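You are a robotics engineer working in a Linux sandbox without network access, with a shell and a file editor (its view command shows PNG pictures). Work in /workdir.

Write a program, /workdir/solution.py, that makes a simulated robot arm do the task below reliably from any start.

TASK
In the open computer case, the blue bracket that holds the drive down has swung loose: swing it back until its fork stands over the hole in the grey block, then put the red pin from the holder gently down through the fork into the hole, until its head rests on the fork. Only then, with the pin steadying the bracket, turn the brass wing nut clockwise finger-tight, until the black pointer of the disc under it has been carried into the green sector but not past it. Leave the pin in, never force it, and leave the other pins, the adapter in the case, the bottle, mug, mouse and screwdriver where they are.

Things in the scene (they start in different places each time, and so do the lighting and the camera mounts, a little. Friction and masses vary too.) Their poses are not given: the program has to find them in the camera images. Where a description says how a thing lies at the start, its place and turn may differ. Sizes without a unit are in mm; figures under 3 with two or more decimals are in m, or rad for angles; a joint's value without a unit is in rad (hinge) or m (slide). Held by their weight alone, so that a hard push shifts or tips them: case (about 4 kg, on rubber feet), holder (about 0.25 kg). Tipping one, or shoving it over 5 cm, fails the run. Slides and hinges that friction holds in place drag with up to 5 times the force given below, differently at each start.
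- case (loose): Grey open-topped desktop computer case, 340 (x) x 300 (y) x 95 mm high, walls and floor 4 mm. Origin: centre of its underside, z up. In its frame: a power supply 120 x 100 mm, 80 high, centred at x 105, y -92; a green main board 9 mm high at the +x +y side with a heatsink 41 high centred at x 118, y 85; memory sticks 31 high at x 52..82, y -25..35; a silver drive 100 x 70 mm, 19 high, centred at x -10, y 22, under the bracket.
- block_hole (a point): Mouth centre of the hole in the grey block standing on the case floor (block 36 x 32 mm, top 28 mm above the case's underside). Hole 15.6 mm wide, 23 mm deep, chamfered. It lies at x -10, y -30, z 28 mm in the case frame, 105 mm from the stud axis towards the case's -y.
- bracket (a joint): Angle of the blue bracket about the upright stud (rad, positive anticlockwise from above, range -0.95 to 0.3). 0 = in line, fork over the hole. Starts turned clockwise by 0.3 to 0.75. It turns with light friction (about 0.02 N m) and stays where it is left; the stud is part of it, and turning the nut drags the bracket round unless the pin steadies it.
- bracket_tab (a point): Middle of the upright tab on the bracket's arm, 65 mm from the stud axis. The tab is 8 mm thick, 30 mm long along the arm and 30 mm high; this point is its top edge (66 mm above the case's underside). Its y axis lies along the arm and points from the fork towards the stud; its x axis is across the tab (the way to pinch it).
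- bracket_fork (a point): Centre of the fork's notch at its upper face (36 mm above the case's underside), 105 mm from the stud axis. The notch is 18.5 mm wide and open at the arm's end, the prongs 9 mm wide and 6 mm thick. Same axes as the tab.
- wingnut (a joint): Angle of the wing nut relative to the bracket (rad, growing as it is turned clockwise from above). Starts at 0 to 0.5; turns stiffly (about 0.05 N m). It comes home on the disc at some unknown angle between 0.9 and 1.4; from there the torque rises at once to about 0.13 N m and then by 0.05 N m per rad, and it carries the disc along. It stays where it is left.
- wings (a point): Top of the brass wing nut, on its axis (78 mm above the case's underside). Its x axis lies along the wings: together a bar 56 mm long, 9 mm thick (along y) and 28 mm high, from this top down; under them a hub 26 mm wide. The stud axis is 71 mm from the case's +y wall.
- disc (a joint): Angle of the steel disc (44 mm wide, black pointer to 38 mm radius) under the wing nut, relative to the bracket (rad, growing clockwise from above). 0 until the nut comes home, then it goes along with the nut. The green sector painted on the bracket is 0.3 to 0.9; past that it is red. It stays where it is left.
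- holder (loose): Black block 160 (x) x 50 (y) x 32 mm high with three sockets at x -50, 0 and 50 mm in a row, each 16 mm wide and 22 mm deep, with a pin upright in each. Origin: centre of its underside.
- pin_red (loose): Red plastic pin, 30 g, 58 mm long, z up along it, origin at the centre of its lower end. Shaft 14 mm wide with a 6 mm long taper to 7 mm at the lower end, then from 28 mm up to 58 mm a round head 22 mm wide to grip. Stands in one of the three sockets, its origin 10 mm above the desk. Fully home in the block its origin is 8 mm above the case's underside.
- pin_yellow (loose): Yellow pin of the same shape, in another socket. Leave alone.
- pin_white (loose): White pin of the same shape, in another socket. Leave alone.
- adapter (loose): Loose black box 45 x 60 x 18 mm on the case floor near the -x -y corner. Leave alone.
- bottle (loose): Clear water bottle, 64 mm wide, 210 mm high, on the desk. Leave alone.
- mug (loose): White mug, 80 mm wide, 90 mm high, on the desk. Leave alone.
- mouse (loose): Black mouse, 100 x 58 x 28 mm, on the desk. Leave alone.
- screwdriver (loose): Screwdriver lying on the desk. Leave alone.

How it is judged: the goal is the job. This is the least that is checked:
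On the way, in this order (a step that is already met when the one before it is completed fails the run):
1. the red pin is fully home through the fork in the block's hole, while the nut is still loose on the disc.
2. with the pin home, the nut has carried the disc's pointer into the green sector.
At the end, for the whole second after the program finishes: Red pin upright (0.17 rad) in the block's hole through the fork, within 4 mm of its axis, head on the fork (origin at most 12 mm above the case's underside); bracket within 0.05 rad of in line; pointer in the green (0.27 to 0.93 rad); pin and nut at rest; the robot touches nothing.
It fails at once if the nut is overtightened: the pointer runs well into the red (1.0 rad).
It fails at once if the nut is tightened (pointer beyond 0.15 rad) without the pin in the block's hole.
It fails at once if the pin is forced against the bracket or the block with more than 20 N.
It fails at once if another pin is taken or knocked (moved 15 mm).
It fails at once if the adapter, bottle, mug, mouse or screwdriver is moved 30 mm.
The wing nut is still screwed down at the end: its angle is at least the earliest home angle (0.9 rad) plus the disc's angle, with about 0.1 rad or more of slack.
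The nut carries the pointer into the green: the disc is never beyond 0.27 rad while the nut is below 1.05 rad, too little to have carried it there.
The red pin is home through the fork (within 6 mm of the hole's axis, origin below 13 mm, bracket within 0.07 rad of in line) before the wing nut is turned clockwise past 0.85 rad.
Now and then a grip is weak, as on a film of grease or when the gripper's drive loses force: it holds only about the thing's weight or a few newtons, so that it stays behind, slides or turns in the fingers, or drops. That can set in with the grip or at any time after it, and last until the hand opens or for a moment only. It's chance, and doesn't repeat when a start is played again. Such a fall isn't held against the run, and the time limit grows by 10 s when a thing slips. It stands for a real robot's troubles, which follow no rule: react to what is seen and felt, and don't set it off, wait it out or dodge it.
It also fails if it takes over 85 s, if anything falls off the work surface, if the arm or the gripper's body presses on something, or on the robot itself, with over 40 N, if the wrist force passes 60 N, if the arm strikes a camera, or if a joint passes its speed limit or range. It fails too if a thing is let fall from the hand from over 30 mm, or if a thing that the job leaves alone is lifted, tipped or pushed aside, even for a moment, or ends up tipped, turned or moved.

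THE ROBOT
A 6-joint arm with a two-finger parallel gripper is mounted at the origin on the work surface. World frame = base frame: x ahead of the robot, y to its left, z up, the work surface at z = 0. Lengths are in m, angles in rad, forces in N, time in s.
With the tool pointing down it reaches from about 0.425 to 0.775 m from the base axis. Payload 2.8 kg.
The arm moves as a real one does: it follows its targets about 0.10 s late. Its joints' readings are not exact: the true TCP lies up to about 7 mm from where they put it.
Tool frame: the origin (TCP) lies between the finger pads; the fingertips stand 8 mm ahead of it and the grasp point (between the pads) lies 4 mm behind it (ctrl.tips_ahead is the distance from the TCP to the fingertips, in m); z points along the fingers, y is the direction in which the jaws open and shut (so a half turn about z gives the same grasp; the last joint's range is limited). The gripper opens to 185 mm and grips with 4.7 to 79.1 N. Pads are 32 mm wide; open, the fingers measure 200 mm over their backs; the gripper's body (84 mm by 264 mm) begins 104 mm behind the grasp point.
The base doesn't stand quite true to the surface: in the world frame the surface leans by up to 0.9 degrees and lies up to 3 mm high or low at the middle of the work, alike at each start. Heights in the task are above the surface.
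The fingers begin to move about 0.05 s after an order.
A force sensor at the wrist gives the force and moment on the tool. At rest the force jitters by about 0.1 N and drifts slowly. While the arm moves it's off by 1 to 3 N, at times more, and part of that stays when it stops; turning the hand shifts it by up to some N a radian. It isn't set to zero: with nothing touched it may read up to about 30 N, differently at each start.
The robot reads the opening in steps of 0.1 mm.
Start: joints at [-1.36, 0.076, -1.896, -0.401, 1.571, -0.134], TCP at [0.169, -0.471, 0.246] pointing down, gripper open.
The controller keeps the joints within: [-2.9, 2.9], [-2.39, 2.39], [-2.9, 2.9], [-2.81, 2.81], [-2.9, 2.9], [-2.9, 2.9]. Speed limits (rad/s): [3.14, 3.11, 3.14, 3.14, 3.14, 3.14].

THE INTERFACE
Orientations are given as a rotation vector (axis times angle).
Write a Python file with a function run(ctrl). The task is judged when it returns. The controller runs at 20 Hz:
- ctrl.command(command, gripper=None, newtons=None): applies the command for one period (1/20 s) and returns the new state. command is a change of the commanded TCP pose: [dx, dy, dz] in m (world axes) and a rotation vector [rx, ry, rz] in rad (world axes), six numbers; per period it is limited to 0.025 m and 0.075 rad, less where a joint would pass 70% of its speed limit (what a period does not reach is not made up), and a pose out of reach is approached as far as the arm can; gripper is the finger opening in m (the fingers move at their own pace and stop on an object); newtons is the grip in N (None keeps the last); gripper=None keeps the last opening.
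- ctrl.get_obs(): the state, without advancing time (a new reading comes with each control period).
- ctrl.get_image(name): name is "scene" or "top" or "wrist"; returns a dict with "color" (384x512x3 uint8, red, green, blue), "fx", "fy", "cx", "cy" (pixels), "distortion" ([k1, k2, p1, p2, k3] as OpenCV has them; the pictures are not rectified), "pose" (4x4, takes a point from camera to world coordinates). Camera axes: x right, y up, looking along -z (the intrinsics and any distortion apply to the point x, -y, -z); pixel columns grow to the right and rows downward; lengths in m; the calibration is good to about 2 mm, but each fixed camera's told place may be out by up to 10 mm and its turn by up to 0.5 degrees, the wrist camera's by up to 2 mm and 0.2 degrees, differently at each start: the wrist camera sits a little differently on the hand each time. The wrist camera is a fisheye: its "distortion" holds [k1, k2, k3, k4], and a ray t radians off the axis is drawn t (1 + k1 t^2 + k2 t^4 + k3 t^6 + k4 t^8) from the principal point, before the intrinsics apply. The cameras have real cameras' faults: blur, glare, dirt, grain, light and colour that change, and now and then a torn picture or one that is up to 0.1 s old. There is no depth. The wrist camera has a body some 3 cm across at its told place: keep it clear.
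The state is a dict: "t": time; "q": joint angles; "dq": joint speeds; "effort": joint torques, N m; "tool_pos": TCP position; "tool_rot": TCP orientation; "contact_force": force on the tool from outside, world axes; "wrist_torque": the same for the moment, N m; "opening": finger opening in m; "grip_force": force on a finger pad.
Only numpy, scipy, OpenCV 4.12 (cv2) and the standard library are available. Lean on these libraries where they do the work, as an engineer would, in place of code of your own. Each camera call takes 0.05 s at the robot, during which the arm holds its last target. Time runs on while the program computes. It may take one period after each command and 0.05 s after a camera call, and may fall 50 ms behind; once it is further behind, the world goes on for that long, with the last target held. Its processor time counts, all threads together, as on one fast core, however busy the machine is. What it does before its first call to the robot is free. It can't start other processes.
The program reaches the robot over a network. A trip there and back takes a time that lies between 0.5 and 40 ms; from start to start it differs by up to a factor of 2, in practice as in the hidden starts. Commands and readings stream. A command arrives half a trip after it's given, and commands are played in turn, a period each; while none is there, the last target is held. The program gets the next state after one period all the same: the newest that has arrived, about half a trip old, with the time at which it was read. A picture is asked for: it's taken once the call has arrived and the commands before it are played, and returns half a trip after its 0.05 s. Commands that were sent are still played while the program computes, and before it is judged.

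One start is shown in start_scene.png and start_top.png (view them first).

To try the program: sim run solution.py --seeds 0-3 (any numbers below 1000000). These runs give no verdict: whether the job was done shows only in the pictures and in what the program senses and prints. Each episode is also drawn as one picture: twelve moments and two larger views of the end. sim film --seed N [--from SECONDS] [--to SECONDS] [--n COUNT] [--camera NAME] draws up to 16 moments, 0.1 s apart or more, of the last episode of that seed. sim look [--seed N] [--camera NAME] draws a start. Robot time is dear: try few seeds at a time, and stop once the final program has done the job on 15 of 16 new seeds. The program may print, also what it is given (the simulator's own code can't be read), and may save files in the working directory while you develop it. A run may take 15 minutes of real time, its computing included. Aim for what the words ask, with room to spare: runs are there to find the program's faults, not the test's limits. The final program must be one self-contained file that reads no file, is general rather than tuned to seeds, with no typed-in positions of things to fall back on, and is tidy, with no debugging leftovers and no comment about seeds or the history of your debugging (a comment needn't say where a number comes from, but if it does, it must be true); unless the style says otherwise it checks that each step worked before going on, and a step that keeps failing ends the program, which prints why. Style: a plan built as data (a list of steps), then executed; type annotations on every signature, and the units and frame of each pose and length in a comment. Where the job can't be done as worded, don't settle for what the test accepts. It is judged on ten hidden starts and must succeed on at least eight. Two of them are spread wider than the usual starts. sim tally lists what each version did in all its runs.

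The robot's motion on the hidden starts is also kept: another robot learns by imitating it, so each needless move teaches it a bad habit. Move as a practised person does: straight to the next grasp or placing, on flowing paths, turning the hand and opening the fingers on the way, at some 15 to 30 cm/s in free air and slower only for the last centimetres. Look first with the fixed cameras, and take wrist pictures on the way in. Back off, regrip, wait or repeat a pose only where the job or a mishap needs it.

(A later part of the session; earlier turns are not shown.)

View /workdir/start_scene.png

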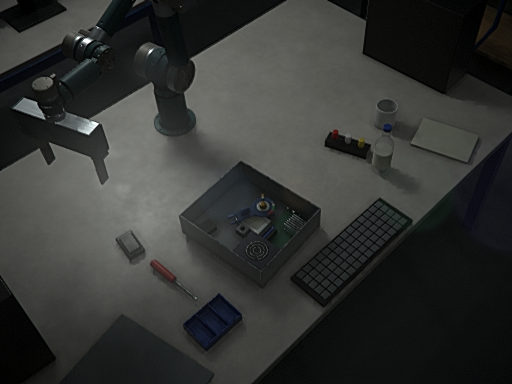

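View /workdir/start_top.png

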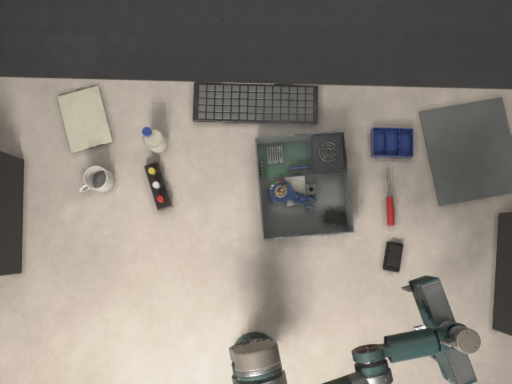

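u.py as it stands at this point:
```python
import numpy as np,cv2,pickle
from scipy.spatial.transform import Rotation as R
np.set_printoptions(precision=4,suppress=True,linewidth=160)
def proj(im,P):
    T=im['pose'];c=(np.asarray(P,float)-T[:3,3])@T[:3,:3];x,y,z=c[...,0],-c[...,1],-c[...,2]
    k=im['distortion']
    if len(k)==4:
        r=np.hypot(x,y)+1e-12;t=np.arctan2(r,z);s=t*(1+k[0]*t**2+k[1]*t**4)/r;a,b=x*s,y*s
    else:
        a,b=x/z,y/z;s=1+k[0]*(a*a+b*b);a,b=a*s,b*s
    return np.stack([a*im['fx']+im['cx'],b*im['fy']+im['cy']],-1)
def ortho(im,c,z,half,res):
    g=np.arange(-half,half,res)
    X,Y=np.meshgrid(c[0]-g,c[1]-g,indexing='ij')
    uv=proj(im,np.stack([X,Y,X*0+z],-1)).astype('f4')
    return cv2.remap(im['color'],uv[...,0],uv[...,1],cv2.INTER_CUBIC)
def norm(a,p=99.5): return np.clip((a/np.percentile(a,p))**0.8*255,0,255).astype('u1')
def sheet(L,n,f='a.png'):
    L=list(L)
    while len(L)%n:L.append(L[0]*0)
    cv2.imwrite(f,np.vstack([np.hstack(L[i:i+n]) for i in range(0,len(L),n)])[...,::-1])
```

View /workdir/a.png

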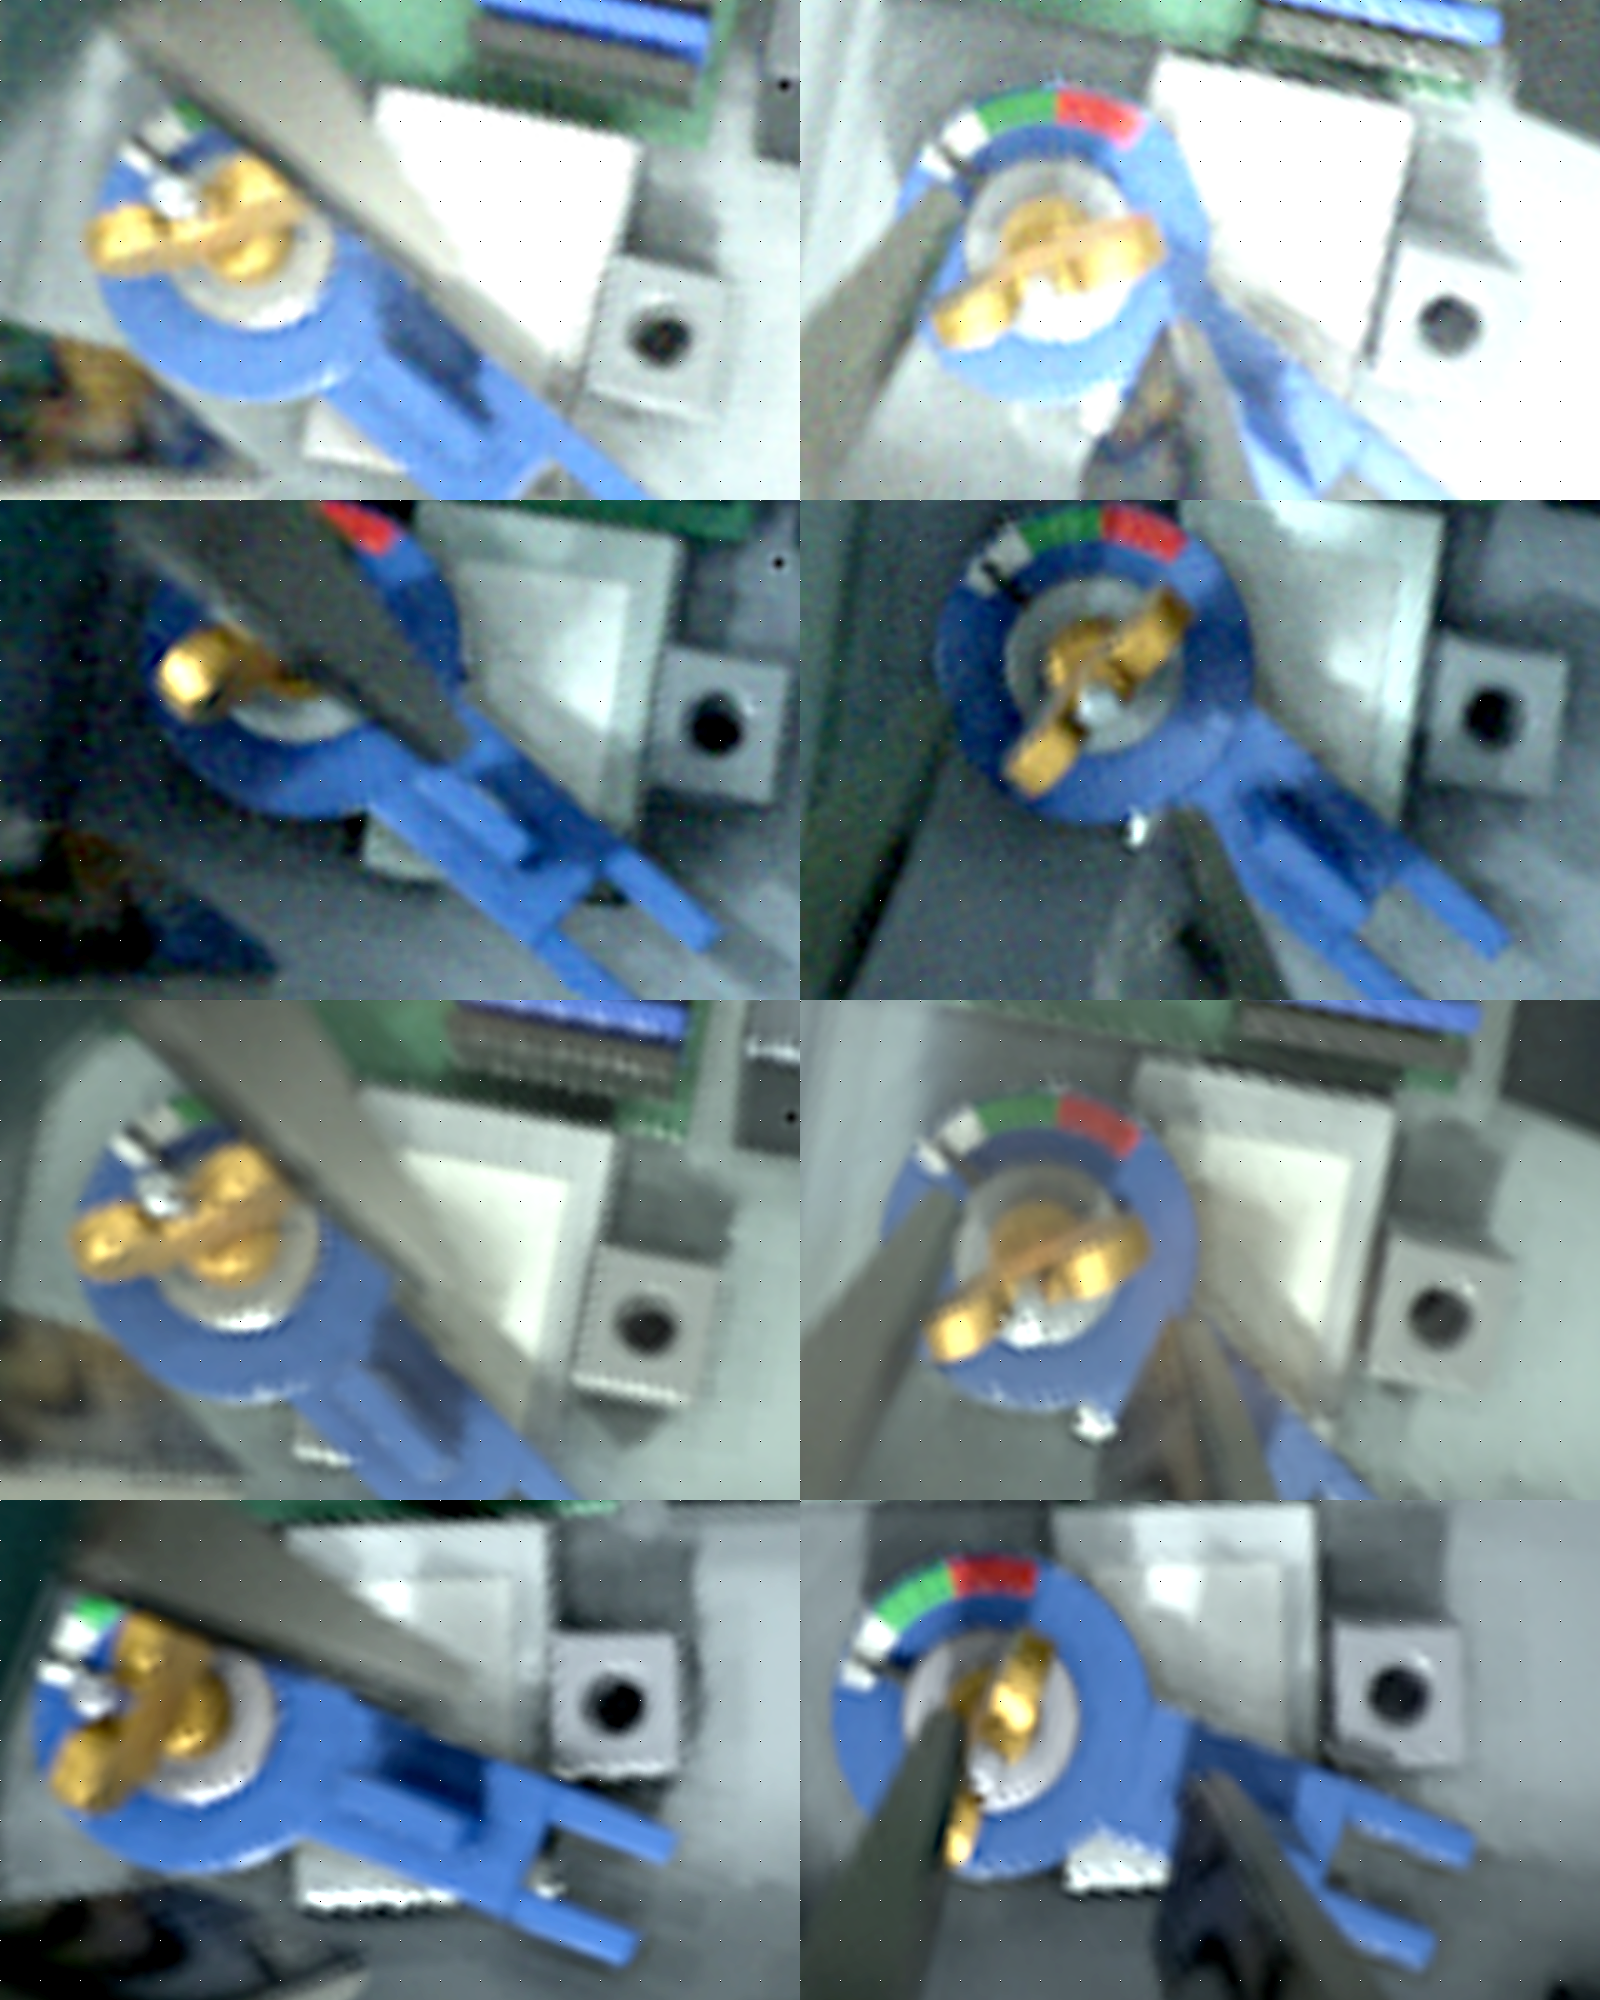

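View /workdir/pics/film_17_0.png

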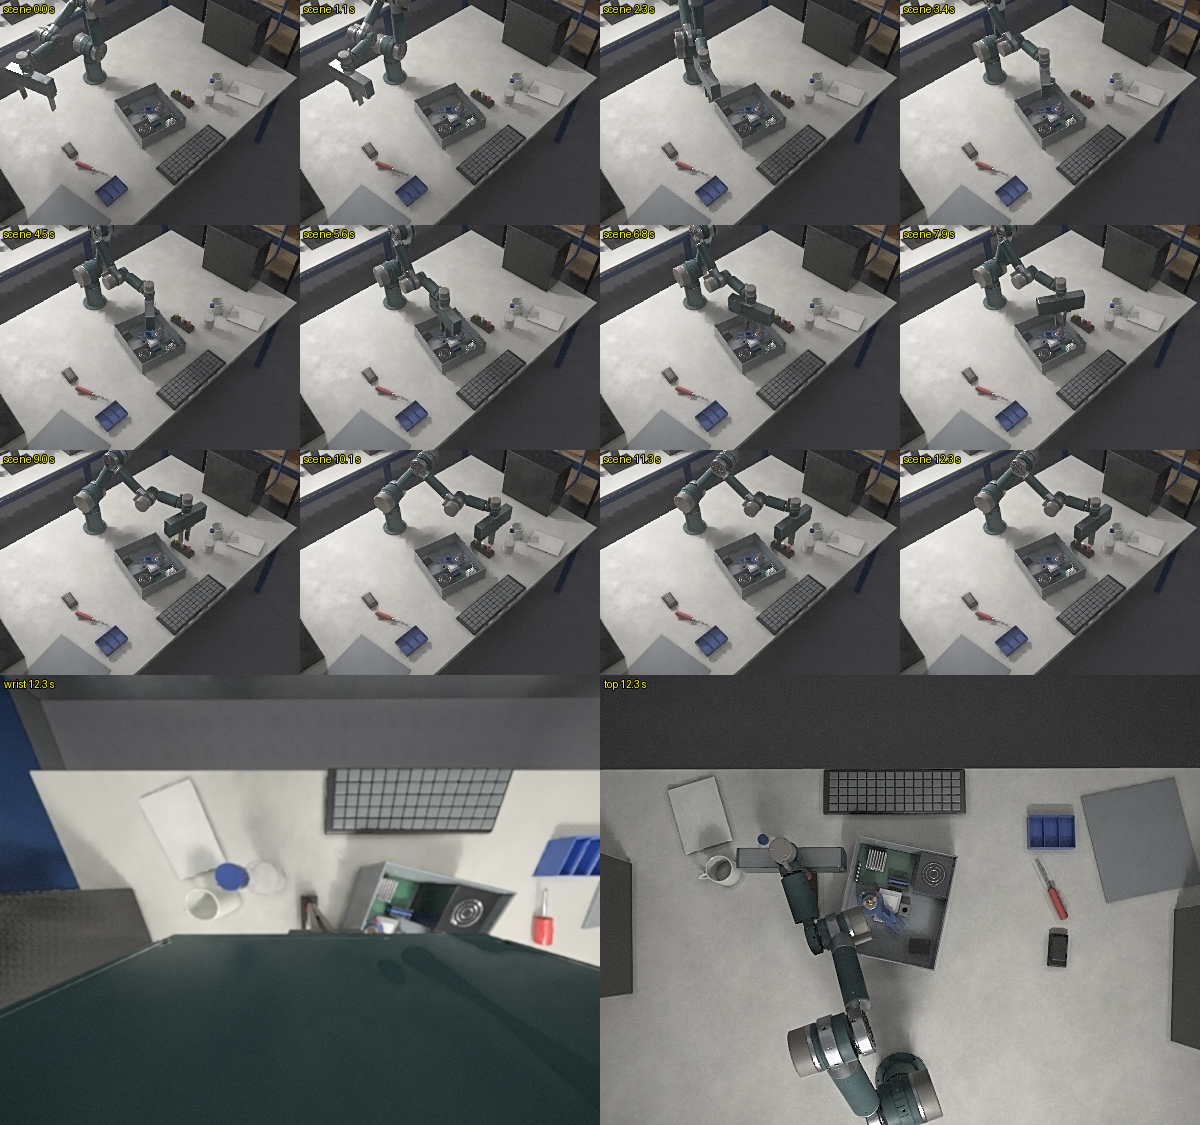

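```bash
cd /workdir; cat > v.py <<'E'
"""Swing the drive bracket into line, pin it, then turn the wing nut into the green.

Units: m, rad, N, N m and s throughout; image coordinates are in pixels (column, row).
Frames (z is up and angles are anticlockwise from above, unless said otherwise):
  world    the robot's base frame, as the joint readings give it
  tool     at the TCP; z along the fingers, y along the jaws' travel, the camera on the +x side
  case     the case's axes, but with the origin where the stud axis meets its underside
  bracket  the case frame turned about the stud with the bracket; the fork lies towards -y
  holder   at the centre of the holder's underside, x along the row of sockets
A "place" is the array (x, y, z, yaw) of an upright frame in the world frame.
"""
from __future__ import annotations

from typing import Any, Callable, NamedTuple, Sequence

import cv2
import numpy as np
from numpy.typing import ArrayLike
from scipy import ndimage
from scipy.spatial.transform import Rotation

Array = np.ndarray
cv2.setNumThreads(1)

# Parts of the case: m, case or bracket frame.
HOLE = np.array([0.0, -0.105, 0.028])
TAB_TOP = np.array([0.0, -0.065, 0.066])
PLATE_TOP = 0.036
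WINGS_TOP = 0.078
# The pin: m, along its axis from its lower end.
PIN_LENGTH = 0.058
HEAD_LENGTH = 0.030
HEAD_RADIUS = 0.011
# Height of the pin's lower end when home (m, case frame) and in its socket (m, holder frame).
PIN_HOME = 0.008
PIN_STORED = 0.010
SOCKET_PITCH = 0.050  # m, along the holder's x
UP = np.array([0.0, 0.0, 1.0])  # unit vector, world frame


class StepFailed(Exception):
    """A step did not have the effect it should have."""


# ---------------------------------------------------------------- geometry

def to_world(place: ArrayLike, points: ArrayLike) -> Array:
    """Take points (m) from a place's frame to the world frame; leading axes broadcast."""
    place, points = np.asarray(place, float), np.asarray(points, float)
    cos, sin = np.cos(place[..., 3]), np.sin(place[..., 3])
    x, y, z = np.moveaxis(points, -1, 0)
    return np.stack([place[..., 0] + cos * x - sin * y,
                     place[..., 1] + sin * x + cos * y, place[..., 2] + z], -1)


def turned(origin: Array, yaws: ArrayLike) -> Array:
    """Places at one origin (m, world frame), one for each yaw (rad)."""
    return np.stack(np.broadcast_arrays(*origin[:3], yaws), -1)


def grid(*axes: ArrayLike) -> Array:
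    """Every combination of the given coordinates, one to a row."""
    return np.stack(np.meshgrid(*axes, indexing="ij"), -1).reshape(-1, len(axes))


def polar(radii: ArrayLike, angles: ArrayLike, z: float = 0.0) -> Array:
    """Points (m) at the given radii (m) and angles (rad) about a frame's z axis."""
    return np.stack(np.broadcast_arrays(radii * np.cos(angles), radii * np.sin(angles), z), -1)


def wrap(angle: ArrayLike, period: float = 2 * np.pi) -> Array:
    """The equivalent angle (rad) nearest to zero."""
    return (np.asarray(angle) + period / 2) % period - period / 2


def pointing_down(yaw: float) -> Rotation:
    """Tool orientation with the fingers down and the tool's x at yaw (rad, world frame)."""
    return Rotation.from_euler("xz", [np.pi, yaw])


# ---------------------------------------------------------------- pictures

LIGHT, BLUE, GREEN, RED, YELLOW = range(5)
CHANNEL_MIX = np.float32([[1 / 3, 1 / 3, 1 / 3], [-0.5, -0.5, 1], [-0.5, 1, -0.5],
                          [1, -1, 0], [0.3, 0.7, -1]])
BODY_ROW = 236  # pixels: the gripper's body hides the wrist picture below this row


class Picture:
    """A white-balanced camera picture that can be read at world points."""

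    def __init__(self, shot: dict[str, Any], state: dict[str, Any]) -> None:
        self.pose = np.asarray(shot["pose"])  # camera to world, m
        self.focal = np.array([shot["fx"], shot["fy"]])
        self.centre = np.array([shot["cx"], shot["cy"]])
        self.distortion = np.asarray(shot["distortion"], float)
        self.on_wrist = len(self.distortion) == 4
        self.tool_pos = np.asarray(state["tool_pos"])  # m, world frame
        self.tool_rot = Rotation.from_rotvec(state["tool_rot"])
        colour = shot["color"].astype(np.float32)
        some = (colour[60:BODY_ROW, 100:-100] if self.on_wrist else colour)[::6, ::6].reshape(-1, 3)
        some = some[some.max(1) <= max(250, np.percentile(some.max(1), 20))]
        white = np.median(some[some.sum(1) >= np.median(some.sum(1))], 0) + 1
        self.rgb = cv2.GaussianBlur(colour, (0, 0), 0.6) / white
        self.hidden = np.zeros(colour.shape[:2], np.uint8)
        if self.on_wrist:
            self.mask_hand(state["opening"])

    def mask_hand(self, opening: float) -> None:
        """Mark the pixels that the hand covers at this opening (m)."""
        self.hidden[BODY_ROW:] = 1
        # Hull of a finger with a margin: m, tool frame, y counted from the pad's face.
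        finger = np.vstack([grid([-0.014, 0.014], [-0.003, 0.009], [0.010]),
                            grid([-0.020, 0.020], [-0.003, 0.016], [-0.075])])
        for side in (-1, 1):
            corners = (finger + [0, opening / 2, 0]) * [1, side, 1]
            pixels = self.project(self.tool_pos + self.tool_rot.apply(corners))
            cv2.fillConvexPoly(self.hidden, cv2.convexHull(np.int32(np.round(pixels))), 1)

    def project(self, points: Array) -> Array:
        """Pixels of points (m, world frame), in an array of any shape."""
        local = (points - self.pose[:3, 3]) @ self.pose[:3, :3] * [1, -1, -1]
        off_axis = np.hypot(local[..., 0], local[..., 1]) + 1e-12
        if self.on_wrist:
            ideal, radial = np.arctan2(off_axis, local[..., 2]), self.distortion
        else:
            ideal, radial = off_axis / local[..., 2], self.distortion[[0, 1, 4]]
        drawn = ideal * np.polyval([*radial[::-1], 1], ideal ** 2)
        return local[..., :2] * (drawn / off_axis)[..., None] * self.focal + self.centre

    def on_plane(self, pixels: ArrayLike, z: float) -> Array:
        """Where pixels' rays meet the level plane at height z (m, world frame)."""
        drawn = ((np.asarray(pixels) - self.centre) / self.focal).reshape(-1, 1, 2)
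        lens = cv2.fisheye if self.on_wrist else cv2
        x, y = lens.undistortPoints(drawn, np.eye(3), self.distortion).reshape(-1, 2).T
        rays = np.c_[x, -y, -np.ones_like(x)] @ self.pose[:3, :3].T
        points = self.pose[:3, 3] + rays * (z - self.pose[2, 3]) / rays[:, 2:]
        return points.reshape(*np.shape(pixels)[:-1], 3)

    def read(self, points: Array) -> tuple[Array, Array]:
        """The channels at points (m, world frame), and whether each point is in view."""
        pixels = np.float32(self.project(points)).reshape(-1, points.shape[-2], 2)
        rgb = cv2.remap(self.rgb, pixels, None, cv2.INTER_LINEAR)
        hidden = cv2.remap(self.hidden, pixels, None, cv2.INTER_NEAREST, borderValue=1)
        return rgb.reshape(points.shape) @ CHANNEL_MIX.T, hidden.reshape(points.shape[:-1]) == 0

    def tints_at(self, points: Array) -> Array:
        """The tints at points (m, world frame)."""
        return tints(self.read(points)[0])


def tints(channels: Array) -> Array:
    """Channels made insensitive to shade: log brightness, and colours over brightness."""
    level = channels[..., LIGHT] + np.float32(0.15)
    result = channels / level[..., None]
    result[..., LIGHT] = np.log(level)
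    return result


# ---------------------------------------------------------------- outline fitting

class Outline(NamedTuple):
    """Samples along the edges of a thing, in its own frame."""
    points: Array   # m, on the upper edge
    normals: Array  # level unit vectors towards the side where the channel is lower
    channel: Array
    wall: Array     # m, height of the like-coloured wall under the edge
    outward: Array  # level unit vectors out of that wall
    swings: Array   # 1 for samples that turn with the bracket, else 0


def edge(points: Array, outward: Array, channel: int, wall: float = 0.0,
         dark: bool = False, swings: bool = False) -> Outline:
    """An edge of a patch that is high in a channel, or low if dark (m, the thing's frame)."""
    ones = np.ones(len(points), int)
    outward = outward * ones[:, None]
    return Outline(points, -outward if dark else outward, channel * ones, wall * ones,
                   outward, swings * ones)


def line(start: ArrayLike, end: ArrayLike, z: float, step: float = 0.004) -> tuple[Array, Array]:
    """Points and outward direction of a straight edge with the patch on its left (m)."""
    start, span = np.r_[start, z], np.r_[np.subtract(end, start), 0]
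    length = np.linalg.norm(span)
    shares = np.linspace(0, 1, max(round(length / step), 2) + 2)[1:-1]
    return start + shares[:, None] * span, np.cross(span / length, UP)


def arc(centre: ArrayLike, radius: float, count: int, start: float = 0.0,
        end: float = 2 * np.pi) -> tuple[Array, Array]:
    """Points and outward directions of a round edge (m, rad)."""
    outward = polar(1.0, np.linspace(start, end, count, endpoint=False))
    return centre + radius * outward, outward


def sides(corners: Sequence[ArrayLike], z: float, step: float = 0.004) -> list[tuple[Array, Array]]:
    """The straight edges between corners (m) that run anticlockwise round a patch."""
    return [line(a, b, z, step) for a, b in zip(corners, corners[1:])]


def join(edges: Sequence[Outline]) -> Outline:
    """One outline made of several."""
    return Outline(*(np.concatenate(field) for field in zip(*edges)))


def silhouette(outline: Outline, pose: Array, eye: Array) -> tuple[Array, Array]:
    """World points (m) and normals of an outline as seen from eye (m, world frame).

    The pose is the thing's place followed by the bracket's angle (rad).
    """
    places = turned(np.zeros(3), pose[3] + pose[4] * outline.swings)
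    points = pose[:3] + to_world(places, outline.points)
    wall_seen = np.sum(to_world(places, outline.outward) * (eye - points), 1) > 0
    return points - np.outer(outline.wall * wall_seen, UP), to_world(places, outline.normals)


def search_outline(picture: Picture, outline: Outline, pose: Array, reach: float) -> Array:
    """Shift a pose by up to reach (m, world x and y) to where its outline has most contrast."""
    points, normals = silhouette(outline, pose, picture.pose[:3, 3])
    points, normals, channel = points[::2], normals[::2], outline.channel[::2]
    steps = np.arange(-reach, reach + 1e-6, 0.003)
    shifts = grid(steps, steps, [0])
    inner, inner_seen = picture.read(shifts[:, None] + points - 0.003 * normals)
    outer, outer_seen = picture.read(shifts[:, None] + points + 0.003 * normals)
    contrast = (tints(inner) - tints(outer))[:, np.arange(len(points)), channel]
    score = np.sum(np.tanh(contrast / 0.2) * inner_seen * outer_seen, 1)
    return pose + np.r_[shifts[score.argmax()], 0, 0]


def edge_offsets(picture: Picture, points: Array, normals: Array, channel: Array,
                 reach: float) -> tuple[Array, Array, Array]:
    """For each sample: the distance (m) along its normal to the edge, a weight, and if in view."""
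    steps = np.linspace(-reach, reach, 21)
    rows = np.arange(len(points))
    values, seen = picture.read(points[:, None] + steps[:, None] * normals[:, None])
    pitch = steps[1] - steps[0]
    fall = -ndimage.gaussian_filter1d(values[rows, :, channel], 0.0007 / pitch, order=1,
                                      mode="nearest") / pitch
    peak = fall[:, 1:-1].argmax(1) + 1
    before, at, after = (fall[rows, peak + i] for i in (-1, 0, 1))
    between = np.clip((after - before) / (2 * np.maximum(2 * at - before - after, 1e-6)), -1, 1)
    strength = at / (values[..., LIGHT].mean(1) + 0.15)
    in_view = seen[:, 5:-5].all(1)
    return steps[peak] + between * pitch, np.clip((strength - 5) / 20, 0, 1) * in_view, in_view


def fit_outline(picture: Picture, outline: Outline, guess: Array,
                spread: ArrayLike) -> tuple[Array, float]:
    """Refine a pose that is known to about spread (m, rad) by robust Gauss-Newton steps.

    Also returns the share of the outline in view that lies on edges in the picture.
    """
    eye, pose, noise = picture.pose[:3, 3], guess.copy(), 0.001
    for reach in (0.007, 0.006, 0.005, 0.004, 0.004, 0.004):
        points, normals = silhouette(outline, pose, eye)
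        offsets, weights, in_view = edge_offsets(picture, points, normals, outline.channel, reach)
        rays = points - eye
        by_height = -np.sum(normals * rays, 1) / rays[:, 2]
        by_yaw = np.cross(points - pose[:3], normals)[:, 2]
        jacobian = np.c_[normals[:, :2], by_height, by_yaw, by_yaw * outline.swings]
        scale = np.sqrt(weights) / (1 + (offsets / (reach - 0.0027)) ** 2) / noise
        pose += np.linalg.lstsq(np.vstack([jacobian * scale[:, None], np.diag(1 / np.array(spread))]),
                                np.r_[offsets * scale, (guess - pose) / spread], rcond=None)[0]
    matched = (np.abs(offsets) < 0.0013) & (weights > 0.1)
    return pose, float(matched.sum() / max(in_view.sum(), len(points) / 5))


def case_outline() -> Outline:
    """The bracket, the block's hole and the main board (m, case or bracket frame)."""
    arm = [(-0.018, -0.040), (-0.01825, -0.125), (-0.00925, -0.125), (-0.00925, -0.093),
           (0.00925, -0.093), (0.00925, -0.125), (0.01825, -0.125), (0.018, -0.040)]
    blue = sides(arm, PLATE_TOP, 0.003) + [arc(PLATE_TOP * UP, 0.040, 28, 1.9, 4.15),
                                           arc(PLATE_TOP * UP, 0.040, 12, -1.0, 0.0)]
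    return join([edge(*side, BLUE, wall=0.006, swings=True) for side in blue]
                + [edge(*arc(HOLE - 0.002 * UP, 0.0078, 32), LIGHT, dark=True)])

CASE_OUTLINE = case_outline()
E
cat > t1.py <<'E'
from u import *
from v import *
import time
acc={z:[] for z in(.009,.036,.08)};accb=[];L=[]
def orth(P,pl,z,c,h,res):
    g=np.arange(-h,h,res);pts=grid(c[0]-g,c[1]-g,[z]).reshape(len(g),len(g),3)
    uv=np.float32(P.project(to_world(pl,pts)));a=cv2.remap(P.rgb,uv,None,cv2.INTER_CUBIC);m=cv2.remap(P.hidden,uv,None,0)==0
    a=a/a[m].mean();a[~m]=np.nan;return a
for s in range(4):
    d=pickle.load(open(f'd1/s{s}.pkl','rb'));c=d['c']
    for i in range(4):
        t=time.time();P=Picture(d['pics'][i],d['pics'][i]['obs']);t1=time.time()
        g=np.r_[c['stud'][:2],0,c['yaw'],c['arm']-c['yaw']]
        g2=search_outline(P,CASE_OUTLINE,g,.027);t2=time.time()
        p,q=fit_outline(P,CASE_OUTLINE,g2,[.01,.01,.007,.1,.1]);print(s,i,g,p,round(q,2),np.diff([t,t1,t2,time.time()]))
        if i in(0,3):
            for z in acc:acc[z].append(orth(P,p[:4],z,(.01,-.075),.2,.0005))
            accb.append(orth(P,turned(p,p[3]+p[4]),.036,(0,-.04),.1,.00025))
        a=d['pics'][i]['color'].copy();a=norm(a);a[P.hidden>0,0]=120;a=cv2.resize(a,None,fx=4,fy=4,interpolation=2)
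        for u in P.project(silhouette(CASE_OUTLINE,p,P.pose[:3,3])[0]):cv2.circle(a,tuple(np.int32(u*4+2).tolist()),1,(255,255,0),-1)
        L.append(a[600:1000,900:1350])
sheet(L,4,'b.png')
L=[norm(np.clip(np.nan_to_num(np.nanmedian(v,0)),0,9)) for v in [*acc.values(),accb]]
for a in L:a[::40,::40]=255;a[1::40,::40]=(255,0,0)
sheet(L,2)
E
python3 t1.py 2>/dev/null
```

View /workdir/a.png

View /workdir/b.png

```text
0 0 [ 0.5299  0.0943  0.     -0.2116 -0.51  ] [ 0.523   0.0927 -0.0033 -0.2218 -0.5026] 0.91 [0.0142 0.0153 0.0225]
0 1 [ 0.5299  0.0943  0.     -0.2116 -0.51  ] [ 0.5233  0.0923 -0.0002 -0.2261 -0.499 ] 0.9 [0.005  0.0083 0.0083]
0 2 [ 0.5299  0.0943  0.     -0.2116 -0.51  ] [ 0.5201  0.0935 -0.0006 -0.2027 -0.5051] 0.9 [0.0053 0.0075 0.0071]
0 3 [ 0.5299  0.0943  0.     -0.2116 -0.51  ] [ 0.5206  0.0919  0.0005 -0.219  -0.4942] 0.86 [0.0045 0.008  0.0073]
1 0 [ 0.508  -0.091   0.     -0.1116 -0.57  ] [ 0.5226 -0.1057 -0.0012 -0.1534 -0.5705] 0.99 [0.0046 0.0084 0.0076]
1 1 [ 0.508  -0.091   0.     -0.1116 -0.57  ] [ 0.5229 -0.1058 -0.0011 -0.1548 -0.5695] 0.99 [0.0043 0.0074 0.0078]
1 2 [ 0.508  -0.091   0.     -0.1116 -0.57  ] [ 0.5202 -0.1025 -0.0066 -0.1339 -0.5857] 1.0 [0.0043 0.0074 0.0076]
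1 3 [ 0.508  -0.091   0.     -0.1116 -0.57  ] [ 0.5192 -0.1046 -0.0018 -0.154  -0.5686] 0.99 [0.004  0.0072 0.0077]
2 0 [ 0.4755 -0.1053  0.     -0.1616 -0.62  ] [ 0.4688 -0.1029 -0.0036 -0.1931 -0.6234] 0.92 [0.0045 0.0074 0.0074]
2 1 [ 0.4755 -0.1053  0.     -0.1616 -0.62  ] [ 0.4689 -0.1032 -0.0021 -0.191  -0.6255] 0.97 [0.0043 0.008  0.0075]
2 2 [ 0.4755 -0.1053  0.     -0.1616 -0.62  ] [ 0.47   -0.1047  0.0058 -0.2113 -0.6117] 0.91 [0.0046 0.0082 0.0079]
2 3 [ 0.4755 -0.1053  0.     -0.1616 -0.62  ] [ 0.4657 -0.1049 -0.0002 -0.1981 -0.6205] 1.0 [0.0045 0.008  0.0079]
3 0 [ 0.534  -0.0989  0.      0.0584 -0.42  ] [ 0.5337 -0.0858 -0.0012  0.0238 -0.4126] 0.99 [0.0042 0.0069 0.0066]
3 1 [ 0.534  -0.0989  0.      0.0584 -0.42  ] [ 0.5345 -0.086  -0.0001  0.0173 -0.4126] 0.97 [0.0046 0.0084 0.0077]
3 2 [ 0.534  -0.0989  0.      0.0584 -0.42  ] [ 0.5331 -0.0858  0.0006  0.0295 -0.4224] 1.0 [0.0047 0.0082 0.0077]
3 3 [ 0.534  -0.0989  0.      0.0584 -0.42  ] [ 0.5323 -0.0868 -0.001   0.025  -0.4163] 0.98 [0.0047 0.0081 0.0077]
```

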